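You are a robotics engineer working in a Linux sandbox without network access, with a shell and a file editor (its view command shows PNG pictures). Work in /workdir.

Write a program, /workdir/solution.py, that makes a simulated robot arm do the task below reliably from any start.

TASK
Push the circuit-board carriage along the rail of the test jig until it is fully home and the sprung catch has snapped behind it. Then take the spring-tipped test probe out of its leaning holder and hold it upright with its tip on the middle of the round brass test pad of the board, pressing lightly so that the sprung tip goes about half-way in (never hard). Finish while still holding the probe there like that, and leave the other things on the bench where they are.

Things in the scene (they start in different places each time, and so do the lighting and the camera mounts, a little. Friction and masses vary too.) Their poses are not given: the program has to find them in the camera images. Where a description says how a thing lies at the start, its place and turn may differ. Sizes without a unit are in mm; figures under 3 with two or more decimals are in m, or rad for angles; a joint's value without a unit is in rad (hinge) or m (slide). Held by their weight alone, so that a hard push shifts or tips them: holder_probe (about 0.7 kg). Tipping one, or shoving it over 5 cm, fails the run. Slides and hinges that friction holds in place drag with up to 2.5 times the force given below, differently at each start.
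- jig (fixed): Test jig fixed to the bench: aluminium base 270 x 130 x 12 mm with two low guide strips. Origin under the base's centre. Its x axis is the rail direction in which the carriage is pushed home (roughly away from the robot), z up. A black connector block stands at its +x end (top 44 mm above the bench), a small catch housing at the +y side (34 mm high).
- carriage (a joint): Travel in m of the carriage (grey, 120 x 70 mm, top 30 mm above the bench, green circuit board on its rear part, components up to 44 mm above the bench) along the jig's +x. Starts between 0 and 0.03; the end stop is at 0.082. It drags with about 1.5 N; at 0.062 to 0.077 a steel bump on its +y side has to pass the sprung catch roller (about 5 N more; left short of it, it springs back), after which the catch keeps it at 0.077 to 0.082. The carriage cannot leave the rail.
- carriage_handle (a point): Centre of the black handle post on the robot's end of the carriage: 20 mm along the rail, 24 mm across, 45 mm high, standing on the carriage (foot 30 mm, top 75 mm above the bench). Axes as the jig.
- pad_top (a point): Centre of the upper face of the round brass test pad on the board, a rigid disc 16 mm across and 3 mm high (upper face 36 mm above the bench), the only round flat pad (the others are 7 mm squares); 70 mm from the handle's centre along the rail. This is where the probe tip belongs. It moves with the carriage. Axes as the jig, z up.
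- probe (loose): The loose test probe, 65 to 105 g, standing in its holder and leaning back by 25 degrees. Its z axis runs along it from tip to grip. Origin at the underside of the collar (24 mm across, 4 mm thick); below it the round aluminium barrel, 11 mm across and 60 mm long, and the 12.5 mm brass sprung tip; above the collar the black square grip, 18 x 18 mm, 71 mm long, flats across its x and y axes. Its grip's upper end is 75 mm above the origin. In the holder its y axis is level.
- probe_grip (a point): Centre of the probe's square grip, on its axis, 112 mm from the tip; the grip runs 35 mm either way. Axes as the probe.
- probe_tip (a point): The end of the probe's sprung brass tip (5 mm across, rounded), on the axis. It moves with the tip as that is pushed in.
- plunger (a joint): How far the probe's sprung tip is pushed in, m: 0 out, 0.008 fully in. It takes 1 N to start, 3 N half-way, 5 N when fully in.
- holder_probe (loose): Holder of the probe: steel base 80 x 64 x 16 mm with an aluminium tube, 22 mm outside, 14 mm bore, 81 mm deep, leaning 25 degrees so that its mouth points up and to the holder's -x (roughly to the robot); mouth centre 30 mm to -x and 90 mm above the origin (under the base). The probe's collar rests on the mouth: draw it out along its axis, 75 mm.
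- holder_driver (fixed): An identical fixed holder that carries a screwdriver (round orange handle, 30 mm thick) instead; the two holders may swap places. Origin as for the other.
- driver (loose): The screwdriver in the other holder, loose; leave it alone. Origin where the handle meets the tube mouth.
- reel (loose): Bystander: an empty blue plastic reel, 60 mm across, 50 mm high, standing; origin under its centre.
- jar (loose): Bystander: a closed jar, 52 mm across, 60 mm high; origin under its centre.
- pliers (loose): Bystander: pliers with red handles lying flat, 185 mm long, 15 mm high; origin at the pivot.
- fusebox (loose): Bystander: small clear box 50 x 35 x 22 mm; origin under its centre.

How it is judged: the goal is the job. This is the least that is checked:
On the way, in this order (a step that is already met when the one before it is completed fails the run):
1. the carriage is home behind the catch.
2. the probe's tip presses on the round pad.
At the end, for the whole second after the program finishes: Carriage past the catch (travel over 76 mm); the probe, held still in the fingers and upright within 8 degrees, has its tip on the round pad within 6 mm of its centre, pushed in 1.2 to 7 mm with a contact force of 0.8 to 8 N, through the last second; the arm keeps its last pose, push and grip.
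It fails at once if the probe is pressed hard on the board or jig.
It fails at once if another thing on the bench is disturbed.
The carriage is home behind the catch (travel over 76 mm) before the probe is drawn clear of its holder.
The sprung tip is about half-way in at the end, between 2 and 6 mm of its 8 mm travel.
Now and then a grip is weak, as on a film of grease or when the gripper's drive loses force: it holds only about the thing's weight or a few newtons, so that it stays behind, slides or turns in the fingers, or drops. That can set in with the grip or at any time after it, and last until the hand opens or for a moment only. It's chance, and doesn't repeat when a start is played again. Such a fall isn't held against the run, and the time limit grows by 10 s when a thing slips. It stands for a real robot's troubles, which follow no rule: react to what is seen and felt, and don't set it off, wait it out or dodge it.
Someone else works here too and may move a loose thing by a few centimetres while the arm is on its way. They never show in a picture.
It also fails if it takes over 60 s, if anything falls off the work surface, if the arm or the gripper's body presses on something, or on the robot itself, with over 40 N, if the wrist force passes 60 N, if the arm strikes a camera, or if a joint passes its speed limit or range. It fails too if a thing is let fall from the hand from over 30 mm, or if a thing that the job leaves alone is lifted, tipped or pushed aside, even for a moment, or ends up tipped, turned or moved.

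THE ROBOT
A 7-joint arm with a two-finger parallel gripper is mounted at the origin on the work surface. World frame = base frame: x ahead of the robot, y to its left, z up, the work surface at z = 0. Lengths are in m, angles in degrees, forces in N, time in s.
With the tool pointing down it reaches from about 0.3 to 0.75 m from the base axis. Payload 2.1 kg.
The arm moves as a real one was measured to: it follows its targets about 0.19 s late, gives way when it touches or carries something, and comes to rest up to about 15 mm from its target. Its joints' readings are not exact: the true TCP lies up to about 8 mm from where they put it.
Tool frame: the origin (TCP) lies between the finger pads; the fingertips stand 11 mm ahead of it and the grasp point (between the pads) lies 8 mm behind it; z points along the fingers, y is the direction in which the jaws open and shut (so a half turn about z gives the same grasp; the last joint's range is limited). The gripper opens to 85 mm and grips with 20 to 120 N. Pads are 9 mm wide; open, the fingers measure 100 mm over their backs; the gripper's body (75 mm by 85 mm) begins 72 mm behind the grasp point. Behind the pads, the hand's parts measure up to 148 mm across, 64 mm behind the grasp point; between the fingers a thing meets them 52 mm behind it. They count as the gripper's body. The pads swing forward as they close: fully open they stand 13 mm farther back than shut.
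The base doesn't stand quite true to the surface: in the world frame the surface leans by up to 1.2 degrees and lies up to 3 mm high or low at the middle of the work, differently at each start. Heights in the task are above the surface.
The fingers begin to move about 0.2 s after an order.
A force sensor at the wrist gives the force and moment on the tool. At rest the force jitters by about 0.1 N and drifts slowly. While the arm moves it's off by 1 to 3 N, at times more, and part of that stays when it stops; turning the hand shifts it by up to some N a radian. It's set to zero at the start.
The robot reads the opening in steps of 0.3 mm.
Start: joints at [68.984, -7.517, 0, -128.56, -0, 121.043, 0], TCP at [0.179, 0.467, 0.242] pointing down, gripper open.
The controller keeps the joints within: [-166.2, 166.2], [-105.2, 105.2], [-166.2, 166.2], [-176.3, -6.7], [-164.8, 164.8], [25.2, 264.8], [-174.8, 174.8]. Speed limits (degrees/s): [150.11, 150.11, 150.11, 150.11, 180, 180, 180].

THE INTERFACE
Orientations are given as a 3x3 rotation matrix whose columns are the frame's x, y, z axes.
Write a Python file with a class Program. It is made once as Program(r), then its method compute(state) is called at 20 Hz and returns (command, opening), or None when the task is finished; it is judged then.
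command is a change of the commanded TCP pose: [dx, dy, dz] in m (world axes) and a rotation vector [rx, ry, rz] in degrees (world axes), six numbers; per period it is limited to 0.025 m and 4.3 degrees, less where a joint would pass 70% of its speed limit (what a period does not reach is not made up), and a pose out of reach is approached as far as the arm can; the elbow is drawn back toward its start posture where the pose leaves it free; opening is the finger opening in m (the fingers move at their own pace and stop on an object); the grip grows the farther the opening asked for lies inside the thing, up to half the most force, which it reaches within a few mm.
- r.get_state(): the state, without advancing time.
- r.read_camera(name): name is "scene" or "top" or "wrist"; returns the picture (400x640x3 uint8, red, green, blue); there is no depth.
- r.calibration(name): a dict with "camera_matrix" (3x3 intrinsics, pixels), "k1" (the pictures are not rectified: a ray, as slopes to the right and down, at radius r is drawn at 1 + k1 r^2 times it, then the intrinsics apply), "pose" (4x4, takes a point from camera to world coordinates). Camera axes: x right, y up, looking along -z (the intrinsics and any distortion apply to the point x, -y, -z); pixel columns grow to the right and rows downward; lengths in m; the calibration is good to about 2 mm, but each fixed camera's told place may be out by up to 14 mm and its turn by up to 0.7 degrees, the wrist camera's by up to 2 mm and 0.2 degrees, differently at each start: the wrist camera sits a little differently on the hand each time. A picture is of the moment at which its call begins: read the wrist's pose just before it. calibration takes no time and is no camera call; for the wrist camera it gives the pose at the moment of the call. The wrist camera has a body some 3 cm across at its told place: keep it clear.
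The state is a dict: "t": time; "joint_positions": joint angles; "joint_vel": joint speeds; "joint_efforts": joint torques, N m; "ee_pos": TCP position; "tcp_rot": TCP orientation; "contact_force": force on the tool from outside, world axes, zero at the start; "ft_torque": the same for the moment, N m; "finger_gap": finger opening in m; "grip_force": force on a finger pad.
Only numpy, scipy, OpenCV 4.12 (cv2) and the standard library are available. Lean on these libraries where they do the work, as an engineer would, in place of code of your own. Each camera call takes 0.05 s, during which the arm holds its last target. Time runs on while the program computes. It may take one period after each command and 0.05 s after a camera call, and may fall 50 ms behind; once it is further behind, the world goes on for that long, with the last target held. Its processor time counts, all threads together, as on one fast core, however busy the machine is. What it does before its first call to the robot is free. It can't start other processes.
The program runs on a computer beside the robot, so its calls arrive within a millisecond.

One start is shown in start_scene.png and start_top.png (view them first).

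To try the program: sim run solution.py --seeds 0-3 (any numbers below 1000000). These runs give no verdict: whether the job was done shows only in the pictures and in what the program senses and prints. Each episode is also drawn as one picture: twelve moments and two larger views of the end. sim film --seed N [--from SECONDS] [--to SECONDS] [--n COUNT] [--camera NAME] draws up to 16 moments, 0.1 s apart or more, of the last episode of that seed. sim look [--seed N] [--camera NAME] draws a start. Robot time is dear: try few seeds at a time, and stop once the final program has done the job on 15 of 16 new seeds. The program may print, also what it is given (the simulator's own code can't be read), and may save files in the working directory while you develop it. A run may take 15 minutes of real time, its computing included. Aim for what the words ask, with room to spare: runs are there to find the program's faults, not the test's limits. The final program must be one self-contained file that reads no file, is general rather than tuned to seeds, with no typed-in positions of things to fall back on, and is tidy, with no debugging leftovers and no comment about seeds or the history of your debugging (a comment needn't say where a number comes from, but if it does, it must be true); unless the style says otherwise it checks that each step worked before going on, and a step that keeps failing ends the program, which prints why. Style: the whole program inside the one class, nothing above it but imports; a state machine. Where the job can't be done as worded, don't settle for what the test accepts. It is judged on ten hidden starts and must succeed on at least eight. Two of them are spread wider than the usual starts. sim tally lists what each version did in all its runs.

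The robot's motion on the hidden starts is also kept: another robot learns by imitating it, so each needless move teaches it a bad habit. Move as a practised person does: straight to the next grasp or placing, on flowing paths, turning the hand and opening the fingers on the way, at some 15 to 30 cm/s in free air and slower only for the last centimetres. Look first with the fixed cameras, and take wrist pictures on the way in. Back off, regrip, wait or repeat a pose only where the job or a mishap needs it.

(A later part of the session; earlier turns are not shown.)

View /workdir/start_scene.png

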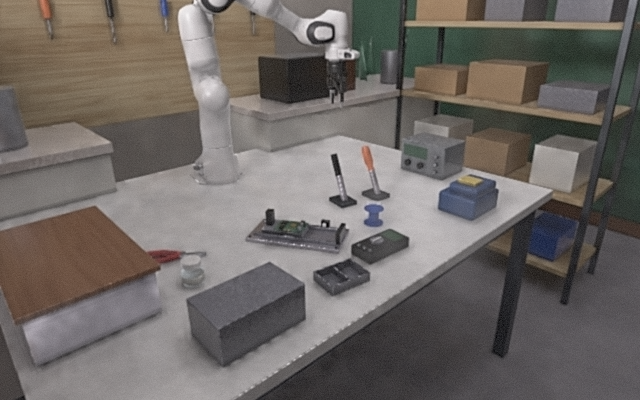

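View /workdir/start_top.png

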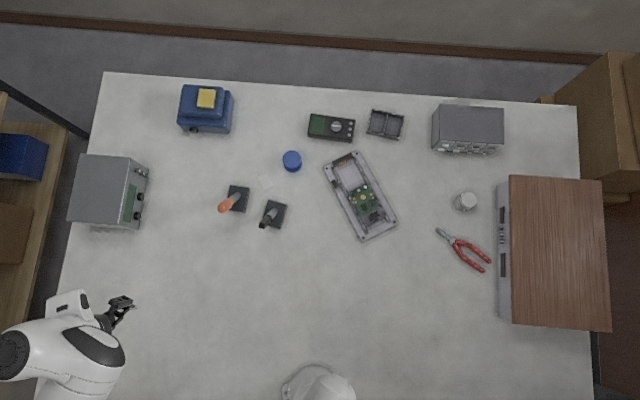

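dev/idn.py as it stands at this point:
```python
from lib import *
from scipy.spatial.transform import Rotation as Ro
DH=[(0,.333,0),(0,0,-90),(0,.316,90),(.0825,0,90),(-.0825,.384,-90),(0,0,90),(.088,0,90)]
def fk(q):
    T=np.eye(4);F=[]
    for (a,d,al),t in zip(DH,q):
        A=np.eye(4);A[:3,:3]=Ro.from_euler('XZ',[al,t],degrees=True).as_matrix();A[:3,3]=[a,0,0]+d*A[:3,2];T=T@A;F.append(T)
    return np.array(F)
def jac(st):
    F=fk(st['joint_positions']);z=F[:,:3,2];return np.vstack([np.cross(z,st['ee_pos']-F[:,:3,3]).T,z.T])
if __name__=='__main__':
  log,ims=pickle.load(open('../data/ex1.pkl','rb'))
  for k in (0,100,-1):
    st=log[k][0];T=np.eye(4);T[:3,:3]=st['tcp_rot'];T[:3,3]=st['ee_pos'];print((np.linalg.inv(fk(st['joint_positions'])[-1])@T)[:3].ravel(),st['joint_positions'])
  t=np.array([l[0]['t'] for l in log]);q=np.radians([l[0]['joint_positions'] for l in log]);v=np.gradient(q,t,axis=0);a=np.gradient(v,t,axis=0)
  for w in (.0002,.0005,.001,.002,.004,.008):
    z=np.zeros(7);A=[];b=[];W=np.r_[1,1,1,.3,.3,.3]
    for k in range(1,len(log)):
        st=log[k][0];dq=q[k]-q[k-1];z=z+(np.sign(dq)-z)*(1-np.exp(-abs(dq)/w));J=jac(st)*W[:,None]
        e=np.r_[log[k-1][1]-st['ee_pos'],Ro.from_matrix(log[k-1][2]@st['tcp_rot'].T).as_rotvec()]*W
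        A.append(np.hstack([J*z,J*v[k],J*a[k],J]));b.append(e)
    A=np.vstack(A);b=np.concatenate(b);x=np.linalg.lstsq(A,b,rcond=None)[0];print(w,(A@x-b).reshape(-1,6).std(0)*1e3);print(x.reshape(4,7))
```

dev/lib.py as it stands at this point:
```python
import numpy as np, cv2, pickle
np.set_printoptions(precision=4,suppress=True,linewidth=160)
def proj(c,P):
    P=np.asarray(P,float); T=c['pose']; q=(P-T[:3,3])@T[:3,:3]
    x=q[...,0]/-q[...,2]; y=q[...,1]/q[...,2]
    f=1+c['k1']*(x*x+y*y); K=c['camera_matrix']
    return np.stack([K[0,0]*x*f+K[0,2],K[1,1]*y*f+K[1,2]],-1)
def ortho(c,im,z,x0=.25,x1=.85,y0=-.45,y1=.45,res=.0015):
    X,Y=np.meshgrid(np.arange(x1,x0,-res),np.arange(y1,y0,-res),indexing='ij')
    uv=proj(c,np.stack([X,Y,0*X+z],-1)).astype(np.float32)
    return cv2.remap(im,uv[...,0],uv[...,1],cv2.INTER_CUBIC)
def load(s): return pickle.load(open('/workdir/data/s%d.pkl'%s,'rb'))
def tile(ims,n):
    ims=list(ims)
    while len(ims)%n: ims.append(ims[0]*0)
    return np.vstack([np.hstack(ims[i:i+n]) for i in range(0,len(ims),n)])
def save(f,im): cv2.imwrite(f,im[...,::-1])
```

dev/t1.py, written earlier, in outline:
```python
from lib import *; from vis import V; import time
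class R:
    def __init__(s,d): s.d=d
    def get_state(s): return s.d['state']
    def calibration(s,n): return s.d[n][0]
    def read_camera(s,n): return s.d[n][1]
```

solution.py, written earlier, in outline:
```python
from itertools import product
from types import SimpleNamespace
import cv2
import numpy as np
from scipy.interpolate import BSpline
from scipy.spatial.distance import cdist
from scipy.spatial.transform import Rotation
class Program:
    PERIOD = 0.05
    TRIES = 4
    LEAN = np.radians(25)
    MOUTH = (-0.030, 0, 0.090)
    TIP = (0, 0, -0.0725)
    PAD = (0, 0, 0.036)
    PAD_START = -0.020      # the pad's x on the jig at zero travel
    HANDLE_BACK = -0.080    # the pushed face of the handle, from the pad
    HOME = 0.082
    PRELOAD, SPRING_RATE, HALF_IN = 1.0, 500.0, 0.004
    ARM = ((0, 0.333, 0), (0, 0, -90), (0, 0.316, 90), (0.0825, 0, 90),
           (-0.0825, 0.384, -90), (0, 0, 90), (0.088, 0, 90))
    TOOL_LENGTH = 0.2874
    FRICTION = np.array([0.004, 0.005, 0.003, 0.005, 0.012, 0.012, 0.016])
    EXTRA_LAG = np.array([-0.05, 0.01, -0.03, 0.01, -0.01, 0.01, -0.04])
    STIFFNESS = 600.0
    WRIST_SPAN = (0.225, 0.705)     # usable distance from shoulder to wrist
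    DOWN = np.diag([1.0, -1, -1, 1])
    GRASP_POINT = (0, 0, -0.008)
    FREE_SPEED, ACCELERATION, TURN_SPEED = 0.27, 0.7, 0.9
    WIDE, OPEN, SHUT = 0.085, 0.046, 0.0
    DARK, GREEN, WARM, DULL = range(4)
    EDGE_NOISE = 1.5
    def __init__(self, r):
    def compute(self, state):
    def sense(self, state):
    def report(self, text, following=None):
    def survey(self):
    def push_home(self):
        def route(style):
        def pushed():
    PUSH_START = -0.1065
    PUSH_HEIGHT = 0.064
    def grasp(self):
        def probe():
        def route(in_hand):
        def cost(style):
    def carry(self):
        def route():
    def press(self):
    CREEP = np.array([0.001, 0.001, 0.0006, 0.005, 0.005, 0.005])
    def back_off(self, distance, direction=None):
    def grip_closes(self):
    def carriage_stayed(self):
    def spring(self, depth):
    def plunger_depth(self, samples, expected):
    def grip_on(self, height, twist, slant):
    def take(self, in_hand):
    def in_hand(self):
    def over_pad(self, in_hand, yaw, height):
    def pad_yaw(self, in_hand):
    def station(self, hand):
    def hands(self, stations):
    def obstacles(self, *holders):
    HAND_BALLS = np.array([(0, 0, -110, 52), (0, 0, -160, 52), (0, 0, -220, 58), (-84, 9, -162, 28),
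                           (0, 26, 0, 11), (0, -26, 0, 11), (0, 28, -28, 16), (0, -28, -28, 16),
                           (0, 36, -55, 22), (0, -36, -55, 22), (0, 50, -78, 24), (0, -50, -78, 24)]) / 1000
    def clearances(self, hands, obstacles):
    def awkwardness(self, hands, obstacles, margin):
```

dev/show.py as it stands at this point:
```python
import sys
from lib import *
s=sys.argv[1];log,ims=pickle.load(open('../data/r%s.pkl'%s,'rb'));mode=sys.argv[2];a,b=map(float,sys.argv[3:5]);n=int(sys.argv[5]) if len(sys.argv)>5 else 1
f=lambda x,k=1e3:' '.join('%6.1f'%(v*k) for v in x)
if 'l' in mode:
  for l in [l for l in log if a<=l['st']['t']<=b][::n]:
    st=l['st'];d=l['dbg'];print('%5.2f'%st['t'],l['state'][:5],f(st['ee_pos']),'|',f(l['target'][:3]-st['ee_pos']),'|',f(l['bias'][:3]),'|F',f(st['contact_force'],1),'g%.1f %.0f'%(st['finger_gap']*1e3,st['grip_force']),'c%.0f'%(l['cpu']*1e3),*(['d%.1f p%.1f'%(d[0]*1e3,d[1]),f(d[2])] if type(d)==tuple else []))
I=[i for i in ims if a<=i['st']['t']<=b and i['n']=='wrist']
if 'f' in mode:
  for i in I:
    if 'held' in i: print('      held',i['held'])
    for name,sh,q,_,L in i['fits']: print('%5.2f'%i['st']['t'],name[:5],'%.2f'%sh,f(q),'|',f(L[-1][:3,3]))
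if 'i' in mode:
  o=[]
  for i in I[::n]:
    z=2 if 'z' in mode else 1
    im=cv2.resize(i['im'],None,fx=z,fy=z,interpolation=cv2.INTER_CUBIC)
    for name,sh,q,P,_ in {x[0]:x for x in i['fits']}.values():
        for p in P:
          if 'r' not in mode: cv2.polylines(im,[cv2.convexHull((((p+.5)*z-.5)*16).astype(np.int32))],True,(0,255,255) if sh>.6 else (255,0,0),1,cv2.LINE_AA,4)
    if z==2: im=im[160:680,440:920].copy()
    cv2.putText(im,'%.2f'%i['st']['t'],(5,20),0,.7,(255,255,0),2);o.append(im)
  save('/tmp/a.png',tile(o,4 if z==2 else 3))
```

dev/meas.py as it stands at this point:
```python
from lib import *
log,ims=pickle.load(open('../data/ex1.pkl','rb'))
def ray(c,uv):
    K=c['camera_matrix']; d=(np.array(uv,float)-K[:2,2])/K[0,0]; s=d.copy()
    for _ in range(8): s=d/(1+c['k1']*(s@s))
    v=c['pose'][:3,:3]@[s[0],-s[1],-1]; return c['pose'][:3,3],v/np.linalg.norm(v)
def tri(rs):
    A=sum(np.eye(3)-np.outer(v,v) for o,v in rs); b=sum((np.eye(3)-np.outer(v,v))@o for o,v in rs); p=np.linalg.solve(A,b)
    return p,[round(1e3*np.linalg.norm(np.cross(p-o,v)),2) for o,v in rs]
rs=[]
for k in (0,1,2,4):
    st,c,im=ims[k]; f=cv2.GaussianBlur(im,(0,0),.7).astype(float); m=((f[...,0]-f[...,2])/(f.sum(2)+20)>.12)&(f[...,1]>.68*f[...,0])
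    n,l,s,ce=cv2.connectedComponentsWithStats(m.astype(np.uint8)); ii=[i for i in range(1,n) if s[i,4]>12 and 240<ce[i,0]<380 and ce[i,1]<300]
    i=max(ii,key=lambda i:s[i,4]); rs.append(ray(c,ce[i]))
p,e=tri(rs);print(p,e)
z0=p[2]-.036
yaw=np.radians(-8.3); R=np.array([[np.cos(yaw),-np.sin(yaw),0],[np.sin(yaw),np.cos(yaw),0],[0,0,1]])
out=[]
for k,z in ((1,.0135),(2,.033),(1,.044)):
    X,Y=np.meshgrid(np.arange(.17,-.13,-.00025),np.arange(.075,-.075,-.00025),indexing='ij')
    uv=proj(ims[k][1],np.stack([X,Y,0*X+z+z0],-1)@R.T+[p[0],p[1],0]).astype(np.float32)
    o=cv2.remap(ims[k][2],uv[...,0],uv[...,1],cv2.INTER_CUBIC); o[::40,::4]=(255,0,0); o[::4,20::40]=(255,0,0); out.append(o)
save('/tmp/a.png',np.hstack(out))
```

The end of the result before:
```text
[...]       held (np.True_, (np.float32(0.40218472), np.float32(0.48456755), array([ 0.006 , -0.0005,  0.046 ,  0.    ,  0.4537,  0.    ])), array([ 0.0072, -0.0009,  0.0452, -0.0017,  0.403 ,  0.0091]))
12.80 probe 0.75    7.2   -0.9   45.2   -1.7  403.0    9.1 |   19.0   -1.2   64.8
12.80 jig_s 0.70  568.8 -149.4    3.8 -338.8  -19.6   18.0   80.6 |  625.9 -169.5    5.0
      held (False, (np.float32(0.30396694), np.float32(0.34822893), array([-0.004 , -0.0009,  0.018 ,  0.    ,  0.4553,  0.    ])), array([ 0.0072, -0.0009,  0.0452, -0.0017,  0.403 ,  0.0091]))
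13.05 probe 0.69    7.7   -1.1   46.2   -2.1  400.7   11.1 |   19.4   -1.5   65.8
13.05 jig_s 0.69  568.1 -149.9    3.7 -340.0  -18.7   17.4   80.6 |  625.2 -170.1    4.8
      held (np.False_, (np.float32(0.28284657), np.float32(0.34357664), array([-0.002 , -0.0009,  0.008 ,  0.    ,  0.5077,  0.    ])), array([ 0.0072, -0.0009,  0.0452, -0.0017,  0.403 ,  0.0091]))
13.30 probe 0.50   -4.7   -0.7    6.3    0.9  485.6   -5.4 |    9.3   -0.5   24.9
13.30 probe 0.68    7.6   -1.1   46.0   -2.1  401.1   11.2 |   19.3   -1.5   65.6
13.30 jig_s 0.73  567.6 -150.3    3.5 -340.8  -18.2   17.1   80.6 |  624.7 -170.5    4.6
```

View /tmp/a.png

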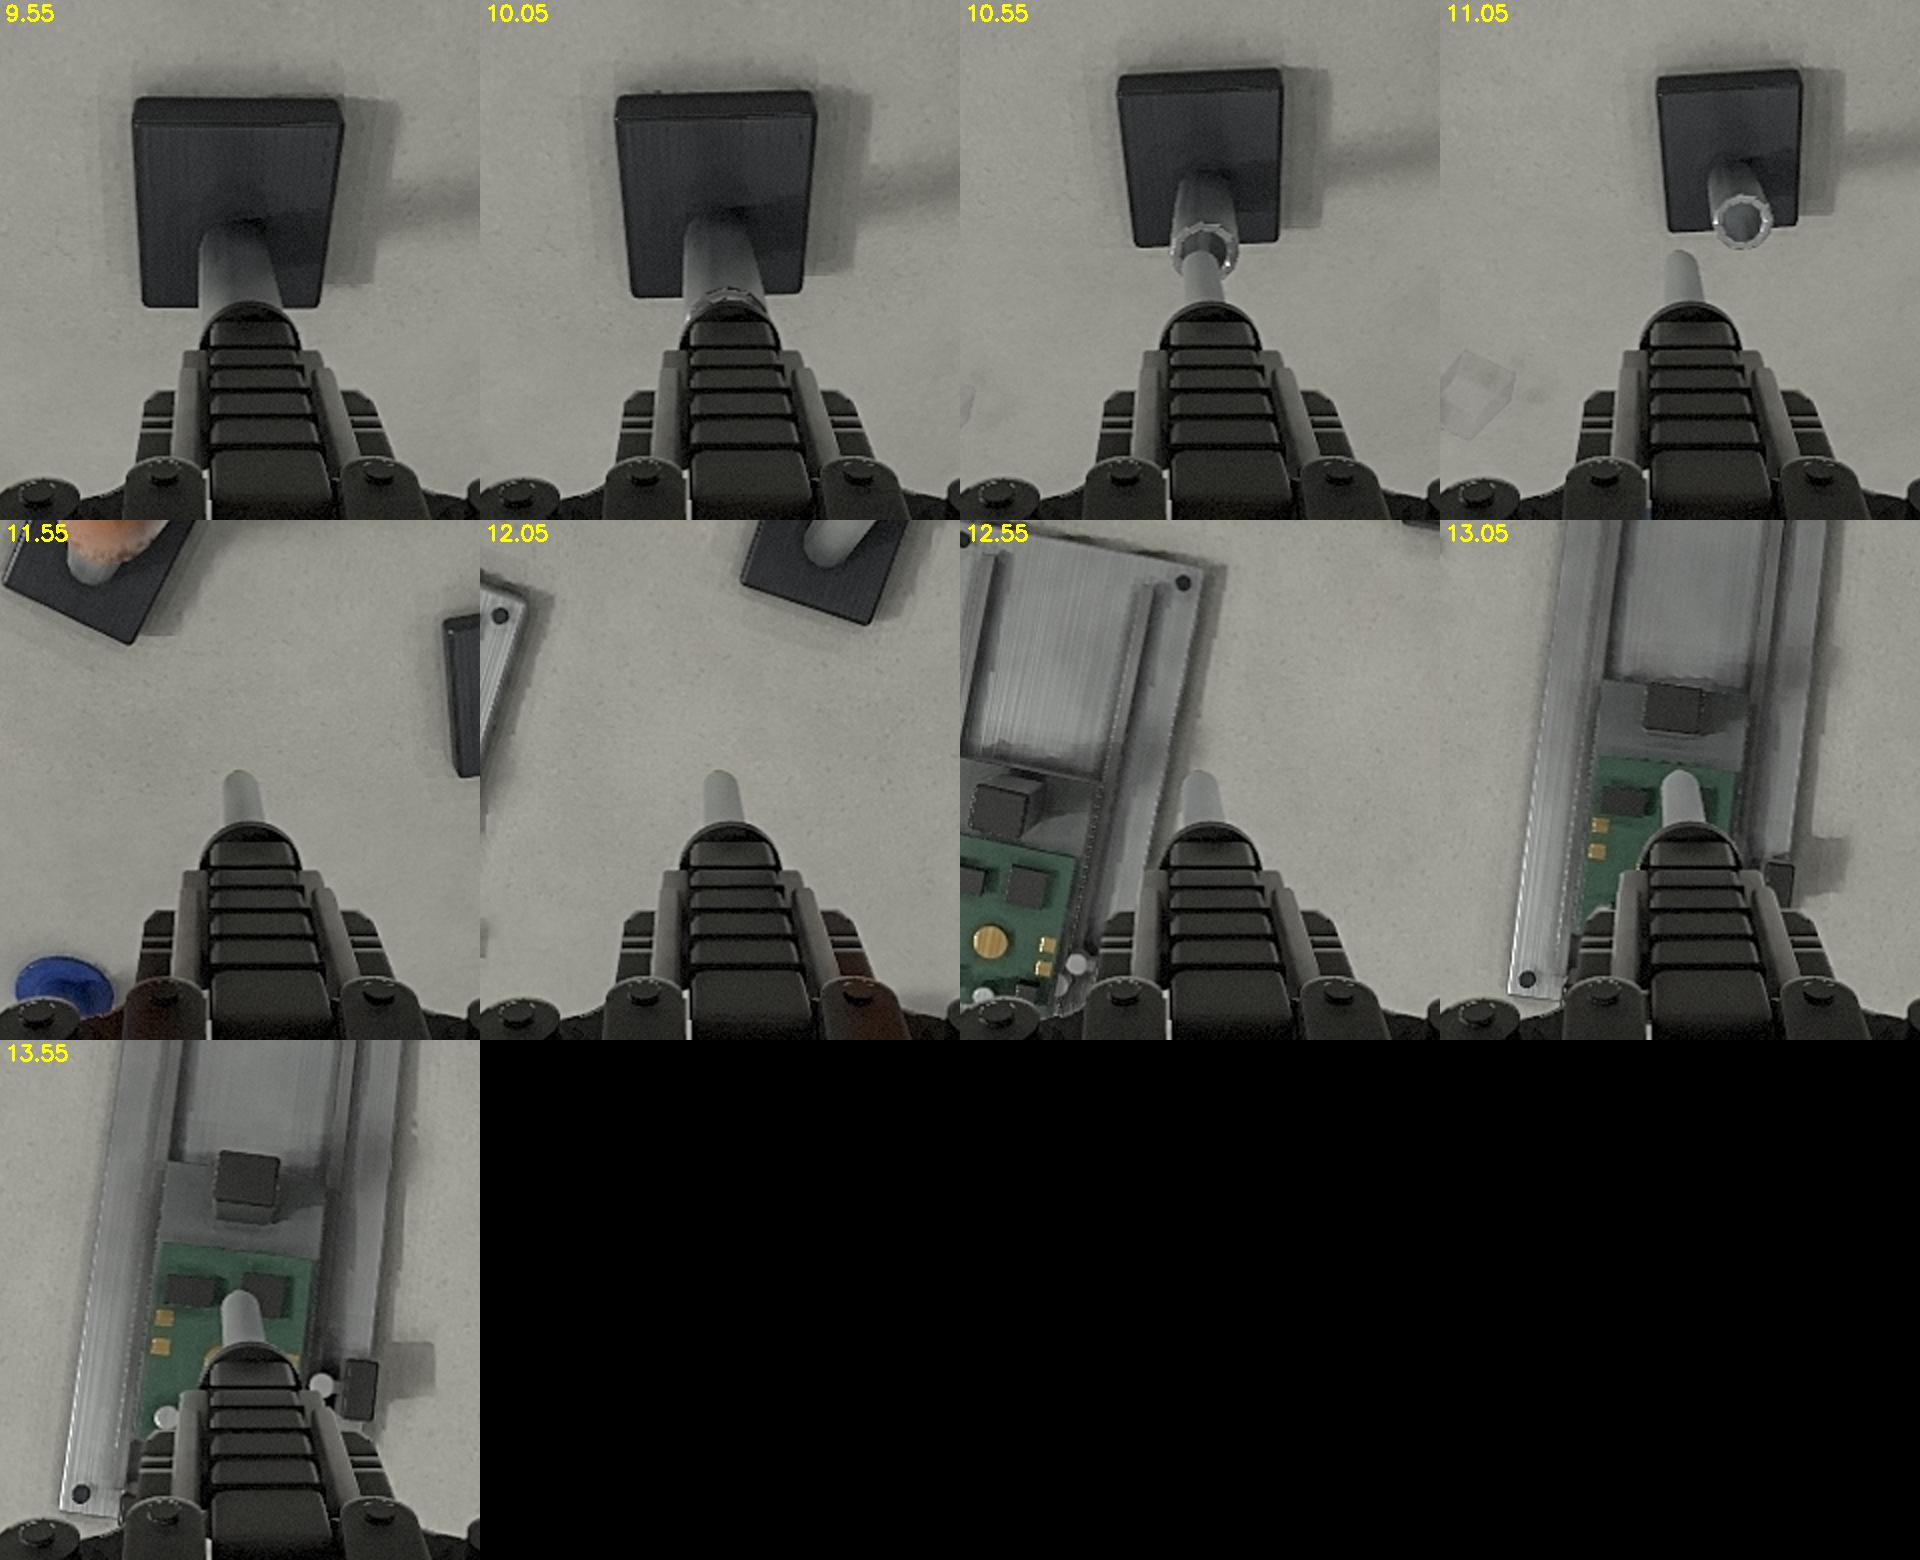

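```bash
cd /workdir/dev; mkdir -p ../data/b1; cp ../data/r?.pkl ../data/b1; cat > idn3.py <<'E'
import sys,glob
from idn import *
from scipy.ndimage import gaussian_filter1d as gf
D=[]
for fn in sorted(glob.glob('../data/b*/r*.pkl')):
    log,ims=pickle.load(open(fn,'rb'))
    sts=sorted({round(s['t'],3):s for s in [l['st'] for l in log[1:]]}.items());t=np.array([k for k,_ in sts])
    from scipy.interpolate import CubicSpline
    T=np.arange(t[0],min(t[-1],17),.05);q=CubicSpline(t,np.radians([s['joint_positions'] for _,s in sts]))(T)
    now=np.array([l['now'] for l in log]);ci=np.searchsorted(now,T+.01)-1
    F=np.array([np.interp(T,t,[s['contact_force'][i] for _,s in sts]) for i in range(3)]).T
    held=np.interp(T,t,[s['grip_force']>30 for _,s in sts])
    v=np.gradient(q,.05,axis=0);a=np.gradient(v,.05,axis=0);jk=np.gradient(a,.05,axis=0);Js=[];E=[];L=4
    for k in range(len(T)):
        Fk=fk(np.degrees(q[k]));x=Fk[-1,:3,3]+.2874*Fk[-1,:3,2];z=Fk[:,:3,2];Js.append(np.vstack([np.cross(z,x-Fk[:,:3,3]).T,z.T]))
        c=log[ci[max(k-L,0)]]['cmd'];E.append(np.r_[c[:3,3]-x,Ro.from_matrix(c[:3,:3]@Fk[-1,:3,:3].T).as_rotvec()])
    D.append((T,np.array(Js),np.array(E),v,a,jk,F,held))
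W=np.r_[1,1,1,.2,.2,.2]
def build(kx,kr,w,use):
    As=[];bs=[];Kq=np.diag([40,30,50,25,35,25,10.])
    for T,J,E,v,a,jk,F,held in D:
        C=J@np.linalg.inv(Kq+J.transpose(0,2,1)@np.diag([kx]*3+[kr]*3)@J)
        xv=np.einsum('nij,nj->ni',J,v)[...,None];xa=np.einsum('nij,nj->ni',J,a)[...,None];xj=np.einsum('nij,nj->ni',J,jk)[...,None]
        A=np.concatenate([C*np.tanh(v/w)[:,None],(C*v[:,None])*(use>0),(J*a[:,None])*(use>1),xv,xa,xj,(C@J[:,2,:,None])*held[:,None,None]],2)*W[:,None]
        ok=gf(np.linalg.norm(gf(F,2,axis=0),axis=1),3)<1.8;ok[:5]=0
        As.append(gf(A,1.2,axis=0)[ok]);bs.append(gf(E*W,1.2,axis=0)[ok])
    A=np.concatenate(As).reshape(-1,25);b=np.concatenate(bs).ravel();x=np.linalg.lstsq(A,b,rcond=1e-9)[0]
    return x,(A@x-b).reshape(-1,6).std(0)*1e3,[np.abs(A@x-b)[:,:3].mean()*1e3 for A,b in zip(As,bs)]
for kx,kr in ((0,0),(400,15),(750,15),(1500,30)):
  for w in (.01,.04):
    for use in (0,1,2):
      x,r,p=build(kx,kr,w,use);print(kx,kr,w,use,r.round(2),np.round(p,1))
      if w==.01: print(x[:21].reshape(3,7)[:use+1],x[21:])
E
python3 idn3.py
cat > ribs.py <<'E'
from lib import *
from scipy.signal import find_peaks
for s in range(1,8):
    log,ims=pickle.load(open('../data/b1/r%d.pkl'%s,'rb'));I=[i for i in ims if i['st']['grip_force']>30];i=I[7];st=i['st']
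    z=np.arange(-20,130,.25);P=np.array([[(-9.5,y,22-k) for y in range(-5,6)] for k in z])/1e3
    uv=proj(i['c'],P@st['tcp_rot'].T+st['ee_pos']).astype(np.float32);p=cv2.remap(i['im'].mean(2).astype(np.float32),uv[...,0],uv[...,1],cv2.INTER_CUBIC).mean(1)
    k,pr=find_peaks(-p,prominence=8);print(s,z[k],pr['prominences'].round(),z[np.diff(p).argmin()],z[np.diff(p).argmax()])
E
python3 ribs.py
```

```text
0 0 0.01 0 [17.54  8.65  7.68  2.48  7.18  3.92] [ 3.4  3.8 10.9  7.7 13.7  5.   4.9]
[[-0.2987  0.3039 -0.5754  0.2169  0.2729  0.3644  0.1395]] [0.0782 0.0004 0.0002 0.3616]
0 0 0.01 1 [17.04  8.32  7.61  2.29  7.52  3.8 ] [ 3.5  2.8 10.7  7.1 13.1  4.3  4.1]
[[-0.0047  0.079  -0.2274  0.1057  0.4516  0.6305  0.1867]
 [-0.4724  1.496  -0.6418  1.118  -0.4338 -0.2215 -0.1058]] [ 0.059  -0.0002  0.0001  0.2387]
0 0 0.01 2 [16.83  8.34  7.38  2.36  7.77  3.78] [ 3.5  2.7 10.6  7.  12.9  4.2  4.1]
[[ 0.0139  0.1039 -0.2108  0.1285  0.4569  0.6379  0.187 ]
 [-0.4898  1.5198 -0.6962  1.1368 -0.3897 -0.1979 -0.0966]
 [-0.0016  0.0049 -0.0005 -0.0018 -0.0027  0.0063 -0.0046]] [0.0583 0.0001 0.0002 0.2552]
0 0 0.04 0 [17.49  8.81  7.63  2.39  7.17  4.01] [ 3.3  3.9 10.8  7.7 13.7  4.8  4.8]
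0 0 0.04 1 [17.13  8.54  7.55  2.22  7.38  3.91] [ 3.3  3.  10.7  7.4 13.2  4.2  4.2]
0 0 0.04 2 [16.89  8.56  7.31  2.3   7.66  3.89] [ 3.3  2.9 10.6  7.3 13.   4.2  4.2]
400 15 0.01 0 [17.22  8.98  7.75  2.2   6.64  3.68] [ 2.3  3.6 10.7  8.  13.3  3.8  4.5]
[[-0.0793  2.0795 -1.2855  1.3559  0.795   0.7934  0.4381]] [0.0459 0.0003 0.     1.835 ]
400 15 0.01 1 [16.59  8.8   7.56  2.11  7.18  3.72] [ 2.4  3.2 10.8  7.4 12.7  3.5  4. ]
[[ 1.0646  0.8018 -0.1218 -0.7219  1.2285  1.593   0.5178]
 [-0.1983  4.3094  0.598   8.1916 -0.2565 -2.3697  0.1473]] [ 0.02   -0.0006 -0.0001  1.1918]
400 15 0.01 2 [16.48  8.81  7.45  2.19  7.3   3.68] [ 2.5  3.2 10.7  7.3 12.6  3.5  4. ]
[[ 1.0634  0.8185 -0.1479 -0.7124  1.2315  1.5987  0.5088]
 [-0.3081  4.2228  0.4987  8.1625 -0.2744 -2.3868  0.1515]
 [ 0.0008  0.0037  0.0013 -0.0008 -0.0033  0.0024 -0.0057]] [ 0.0211 -0.0016 -0.      1.2339]
400 15 0.04 0 [17.2   9.07  7.49  2.13  6.66  3.79] [ 2.4  3.6 10.4  7.9 13.3  3.8  4.5]
400 15 0.04 1 [16.72  8.94  7.42  2.07  7.06  3.84] [ 2.3  3.2 10.6  7.6 12.7  3.4  3.9]
400 15 0.04 2 [16.61  8.95  7.31  2.15  7.19  3.8 ] [ 2.4  3.2 10.6  7.5 12.6  3.3  4. ]
750 15 0.01 0 [17.37  9.22  7.65  2.31  6.7   3.68] [ 2.5  3.7 10.8  8.1 13.4  3.8  4.7]
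[[-0.0611  2.6964 -1.2574  1.369   0.7666  0.8054  0.4545]] [0.0457 0.0001 0.     2.5759]
750 15 0.01 1 [16.71  9.02  7.45  2.55  7.35  3.68] [ 2.5  3.4 10.8  7.5 12.7  3.5  4.2]
[[ 1.1803  1.3568 -0.3942 -1.6095  1.2134  1.7515  0.5203]
 [-1.2883  3.9559  0.4254 10.7693 -0.6275 -3.969   0.0273]] [ 0.0315 -0.0006 -0.0001  2.1172]
750 15 0.01 2 [16.62  9.04  7.34  2.63  7.45  3.65] [ 2.5  3.4 10.8  7.4 12.6  3.5  4.2]
[[ 1.1782  1.3777 -0.4141 -1.6048  1.2184  1.7562  0.5113]
 [-1.354   3.8683  0.4267 10.7439 -0.6366 -3.9765  0.0378]
 [ 0.0008  0.0038  0.0013 -0.0004 -0.0039  0.0025 -0.0057]] [ 0.0321 -0.0016  0.      2.1816]
750 15 0.04 0 [17.34  9.25  7.4   2.31  6.82  3.8 ] [ 2.4  3.6 10.5  7.9 13.3  3.7  4.6]
750 15 0.04 1 [16.84  9.1   7.32  2.49  7.31  3.8 ] [ 2.4  3.4 10.6  7.7 12.6  3.3  4.2]
750 15 0.04 2 [16.74  9.12  7.21  2.58  7.41  3.77] [ 2.4  3.4 10.6  7.6 12.6  3.3  4.2]
1500 30 0.01 0 [17.48  9.45  7.7   2.37  6.61  3.69] [ 2.7  4.1 11.1  8.3 13.5  4.   5. ]
[[ 0.0455  4.3175 -1.3467  0.8242  0.8533  0.8435  0.6877]] [0.045  0.0002 0.     3.6704]
1500 30 0.01 1 [16.94  9.31  7.46  2.59  7.33  3.65] [ 2.7  3.8 11.   7.8 13.   3.7  4.6]
[[ 1.4702  2.4544 -0.5901 -2.8637  1.4404  1.9148  0.755 ]
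 [-2.4472  4.7311  0.0033 12.534  -1.6458 -5.539  -0.1103]] [ 0.0381 -0.0003 -0.      3.8054]
1500 30 0.01 2 [16.84  9.33  7.34  2.67  7.41  3.62] [ 2.7  3.8 11.   7.7 12.9  3.7  4.6]
[[ 1.4551  2.4878 -0.5922 -2.8648  1.4452  1.9169  0.7414]
 [-2.458   4.6238  0.0788 12.5117 -1.631  -5.5294 -0.0891]
 [ 0.0007  0.0042  0.0011  0.0002 -0.0049  0.0035 -0.0061]] [ 0.0385 -0.0013  0.0001  3.9345]
1500 30 0.04 0 [17.46  9.44  7.45  2.43  6.85  3.81] [ 2.6  3.9 10.8  8.2 13.4  3.7  4.9]
1500 30 0.04 1 [17.05  9.35  7.33  2.52  7.39  3.77] [ 2.6  3.8 10.8  7.9 12.9  3.5  4.6]
1500 30 0.04 2 [16.96  9.37  7.22  2.61  7.48  3.74] [ 2.5  3.8 10.8  7.8 12.8  3.5  4.5]
1 [ 9.5  23.75 34.   44.   53.5  63.75 77.   79.   97.75] [ 21.  24.  24.  28.  20.  59.   9.  19. 111.] 105.75 98.25
2 [ 7.25 22.25 31.75 41.25 52.   63.   78.75 84.25 97.5 ] [ 62. 132.  71.  57.  55.  70.   8.  41.  14.] 105.75 98.0
3 [ 6.25 19.   29.   38.75 49.25 59.   77.25 95.25] [ 50. 131.  60.  52.  57.  52.  42.  19.] 105.0 95.5
4 [  9.5   23.25  33.5   42.75  53.5   64.25  82.75  98.   103.5  104.75] [ 30.  38.  34.  35.  40.  37.  18. 140.  91.  10.] 105.75 98.5
5 [ 10.5   15.5   25.    34.5   43.75  53.5   63.5   82.75  96.25  98.75 103.25] [ 56.  12.  60.  57.  58. 138.  51.  42.  10.  11.  59.] 102.0 103.25
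6 [  9.25  23.25  32.75  42.    52.25  62.75  79.    97.75 104.75] [55. 93. 53. 55. 41. 38. 25. 24.  8.] 105.75 97.75
7 [ 8.25 23.   32.5  42.25 52.25 63.   83.75 97.5 ] [ 51.  56.  48. 104.  46.  49.  34.  14.] 105.0 97.75
```

```bash
cd /workdir/dev; cat > plot.py <<'E'
import sys
from lib import *
o=[]
for s in sys.argv[1:]:
    log,ims=pickle.load(open('../data/r%s.pkl'%s,'rb'));t=np.array([l['st']['t'] for l in log]);now=np.array([l['now'] for l in log])
    tg=np.array([l['target'] for l in log]);p=np.array([l['st']['ee_pos'] for l in log]);q=np.array([l['st']['joint_positions'] for l in log])
    e=np.array([[np.interp(t-d,now,tg[:,i]) for i in range(3)] for d in np.linspace(.1,.35,26)]).transpose(2,0,1)-p[:,None];e=e[np.arange(len(t)),np.linalg.norm(e,axis=2).argmin(1)]
    row=[]
    for name,Y,sc in (('path err +-20mm',e,.02),('bias +-30',np.array([l['bias'][:3] for l in log]),.03),('vel +-.4',np.gradient(p,t,axis=0),.4),('F +-10',np.array([l['st']['contact_force'] for l in log]),10)):
        im=np.full((200,500,3),255,np.uint8);im[::50]=200;im[:,::25]=225;im[:,::125]=150;im[0]=0;im[:,0]=0
        for y,c in zip(Y.T,((255,0,0),(0,160,0),(0,0,255))): cv2.polylines(im,[(np.c_[t*25,100-100*y/sc]*16).astype(np.int32)],False,c,1,cv2.LINE_AA,4)
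        cv2.putText(im,s+' '+name,(5,15),0,.5,(0,0,0));row.append(im)
    o+=row;print(s,'jv',np.abs([l['st']['joint_vel'] for l in log]).max(0).round(),q.min(0).round(),q.max(0).round())
save('/tmp/p.png',tile(o,4))
E
python3 plot.py 1 2 3 4 5 6 7
```

View /tmp/p.png

```text
1 jv [36. 50. 33. 48. 48. 47. 30.] [ -10.  -51.  -36. -165.  -24.  116.  -11.] [  69.   17.   21. -112.    7.  178.   27.]
2 jv [37. 47. 23. 67. 37. 50. 64.] [ -24.  -45.  -22. -168.  -46.   77.   -6.] [ 69.  50.  25. -53.   8. 171. 100.]
3 jv [87. 62. 87. 73. 53. 48. 47.] [ -22.  -60. -128. -175.  -59.   76.  -33.] [ 95.  52.  28. -48.  17. 183.  64.]
4 jv [35. 64. 29. 81. 57. 62. 38.] [  -3.  -43.  -25. -171.  -22.   93.  -27.] [ 69.  39.   0. -76.  15. 180.  20.]
5 jv [ 34.  51.  43.  73. 100.  53.  80.] [ -15.  -41.  -44. -168.  -48.   69.  -43.] [ 69.  63.  25. -29.  36. 165.  94.]
6 jv [ 35.  50.  33.  69. 104.  47.  75.] [ -15.  -50.  -48. -168.  -46.   72.  -41.] [ 69.  55.  36. -42.  32. 166.  65.]
7 jv [36. 48. 35. 66. 60. 51. 47.] [ -13.  -49.  -25. -166.  -48.   77.   -6.] [ 69.  50.  28. -51.   9. 174.  57.]
```

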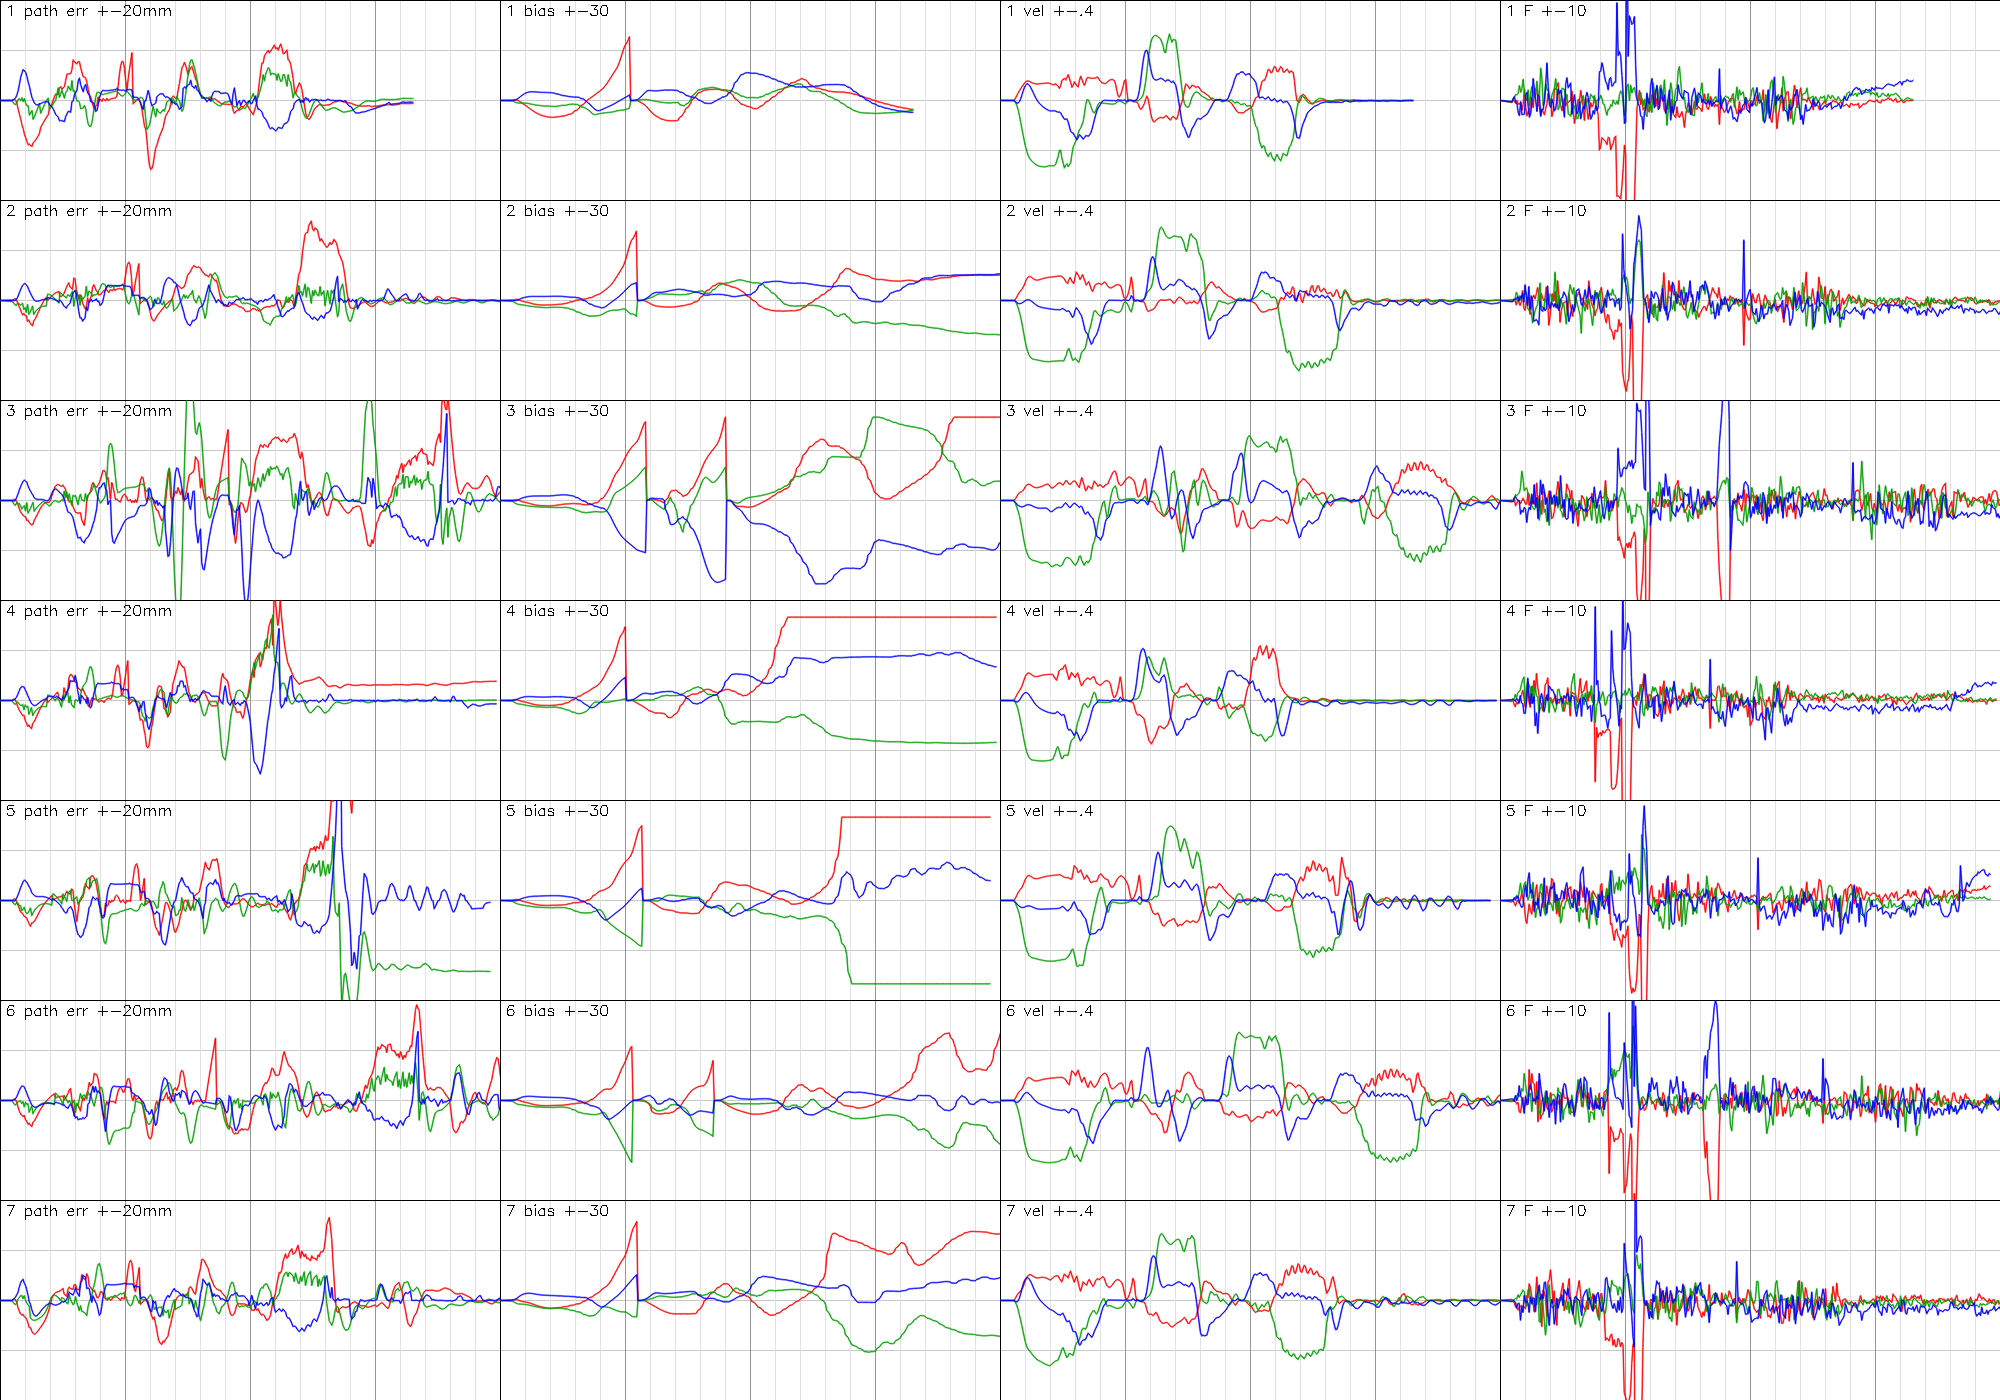

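```bash
cd /workdir/dev; sed -i "s/min(t\[-1\],17)/min(t[-1],{'1':14,'2':12.5,'3':2.3,'4':8.4,'5':12.5,'6':15.5,'7':12.5}[fn[-5]] if 'b1' in fn else 17)/; s/((0,0),(400,15),(750,15),(1500,30))/((0,0),(400,15))/; s/for w in (.01,.04)/for w in (.01,)/" idn3.py; python3 idn3.py
cat > rib2.py <<'E'
import sys;sys.path.insert(0,'..')
from lib import *; from t1 import R; from solution import Program
from types import SimpleNamespace
from scipy.signal import find_peaks
o=[]
for s in range(1,8):
    log,ims=pickle.load(open('../data/b1/r%d.pkl'%s,'rb'));I=[i for i in ims if i['st']['grip_force']>30];i=I[8];st=i['st']
    p=Program(R({'state':st,'wrist':(i['c'],i['im'])}));p.take(p.grip_on(.03,0,0));v=p.look('wrist');v.pose=np.linalg.inv(v.hand)@v.pose
    sh,q,cov=p.fit(v,p.held,p.held.q,p.held.cov*2,(5,3,3));p.held.q=q
    z=np.arange(-20,90,.25);P=p.place(p.in_hand(),np.array([[(-9.5,y,k) for y in range(-5,6)] for k in z]).reshape(-1,3)/1e3)
    uv=p.project(v,P).reshape(len(z),-1,2).astype(np.float32);pr=cv2.remap(v.planes[0],uv[...,0],uv[...,1],cv2.INTER_CUBIC).mean(1)
    k,pp=find_peaks(pr,prominence=.25);print(s,round(sh,2),(q*1e3).round(1),(np.sqrt(np.diag(cov))*1e3).round(1),z[k],pp['prominences'].round(1))
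    im=cv2.resize((255*(i['im']/255)**.6).astype(np.uint8),None,fx=4,fy=4,interpolation=cv2.INTER_CUBIC)
    b,n,pl=p.outline(v,p.held,q,300)
    for x in p.project(v,b@p.vertices(p.held,q)): cv2.circle(im,tuple(((x+.5)*4).astype(int).tolist()),1,(0,0,255) if v.hidden[min(399,int(x[1])),int(x[0])] else (255,0,0),-1)
    o.append(im[760:1600,1160:1600])
save('/tmp/a.png',tile(o,4))
E
python3 rib2.py
```

View /tmp/a.png

```text
0 0 0.01 0 [4.38 4.27 3.83 2.1  2.12 2.07] [2.9 3.2 3.2 3.  4.1 3.9 3.2]
[[-0.297   0.407  -0.4124  0.2764  0.204   0.3426  0.13  ]] [ 0.0686  0.0008 -0.0002  0.1742]
0 0 0.01 1 [3.65 3.17 3.56 1.73 1.76 1.98] [2.5 2.3 2.6 2.2 3.3 3.5 2.7]
[[ 0.0133  0.153   0.0994  0.1835  0.4192  0.4296  0.161 ]
 [-0.3438  1.62   -1.4321  1.1752 -0.2353  0.6287 -0.0061]] [ 0.0483 -0.     -0.0001  0.127 ]
0 0 0.01 2 [3.56 3.03 3.45 1.62 1.73 1.92] [2.4 2.2 2.2 2.2 3.2 3.4 2.5]
[[ 0.0463  0.1276  0.144   0.1626  0.4491  0.4238  0.1659]
 [-0.3959  1.7278 -1.5864  1.2534 -0.1834  0.7341  0.0102]
 [-0.0014  0.0046  0.0021  0.0034 -0.0043 -0.0007 -0.0056]] [ 0.0472 -0.0018 -0.0001  0.1208]
400 15 0.01 0 [2.78 3.72 3.27 1.56 1.64 1.85] [2.4 2.4 1.5 2.3 3.2 3.2 2.4]
[[-0.1036  1.8856 -0.2671  1.7186  0.7848  0.775   0.4503]] [ 0.0363  0.0003 -0.0003  1.3412]
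400 15 0.01 1 [1.91 3.4  2.88 1.36 1.61 1.85] [1.9 2.1 1.4 2.  2.7 2.8 1.8]
[[ 0.2246  0.5467  1.1026  1.2353  0.9842  0.9856  0.4378]
 [ 1.0903  3.9515 -3.7832  2.2593 -0.121  -0.5494  0.2414]] [ 0.0237  0.0001 -0.0003  1.5287]
400 15 0.01 2 [1.92 3.29 2.8  1.34 1.39 1.78] [1.8 2.1 1.3 2.  2.7 2.7 1.8]
[[ 0.2847  0.5626  1.2106  1.1605  1.0442  0.9802  0.4314]
 [ 0.9301  3.9413 -4.04    2.3372 -0.1821 -0.4576  0.2942]
 [ 0.0018  0.0041  0.0008  0.003  -0.0044 -0.0011 -0.0061]] [ 0.0232 -0.002  -0.0003  1.462 ]
1 1.0 [ 0.6  0.  -1.6  0.3  5.6 -2.4] [0.9 0.4 1.3 7.  8.2 5.9] [ 2.   61.75] [0.4 1.1]
2 0.96 [ 0.2 -1.5 -0.9  0.6 -5.4 -3. ] [0.9 0.4 1.4 7.  9.1 6.2] [ 0.75 21.   30.75 40.25 50.75 61.5  66.5  71.   83.75] [1.5 1.4 1.3 1.1 1.  1.  0.3 0.3 0.3]
3 1.0 [-0.7 -1.3  0.2 -0.1  2.6 -4.1] [0.9 0.4 1.4 7.  8.5 6.1] [ 8.   20.75 30.5  40.5  50.75 60.5  79.  ] [1.1 1.3 1.2 1.2 1.2 1.1 0.6]
4 0.89 [ 0.7 -1.3 -1.2  0.2 -4.9 -0.3] [ 1.   0.4  1.5  7.  11.2  7.1] [ 5.75 20.5  30.75 40.25 50.75 60.75 81.75] [0.6 0.7 0.7 0.7 0.8 0.8 0.3]
5 1.0 [ 1.7 -1.7 -0.4 -0.3 15.2 -2.7] [1.  0.4 1.5 7.  9.3 6.9] [ 5.75 20.75 30.75 40.75 51.   61.25 81.  ] [1.2 1.3 1.3 1.3 1.2 1.1 0.3]
6 1.0 [ 0.7 -1.9 -1.6 -0.3 11.3 -0.5] [0.9 0.4 1.4 7.  8.3 6.4] [ 1.25 20.   30.   39.75 50.   60.25 77.5 ] [0.9 0.8 0.8 0.8 0.7 0.7 0.3]
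7 1.0 [ 0.5 -0.8 -1.3  0.2  2.6  0.3] [0.9 0.4 1.3 7.  8.1 5.9] [ 5.5  20.75 30.25 40.25 50.5  60.25 79.25] [1.1 1.3 1.2 1.2 1.1 1.1 0.4]
```

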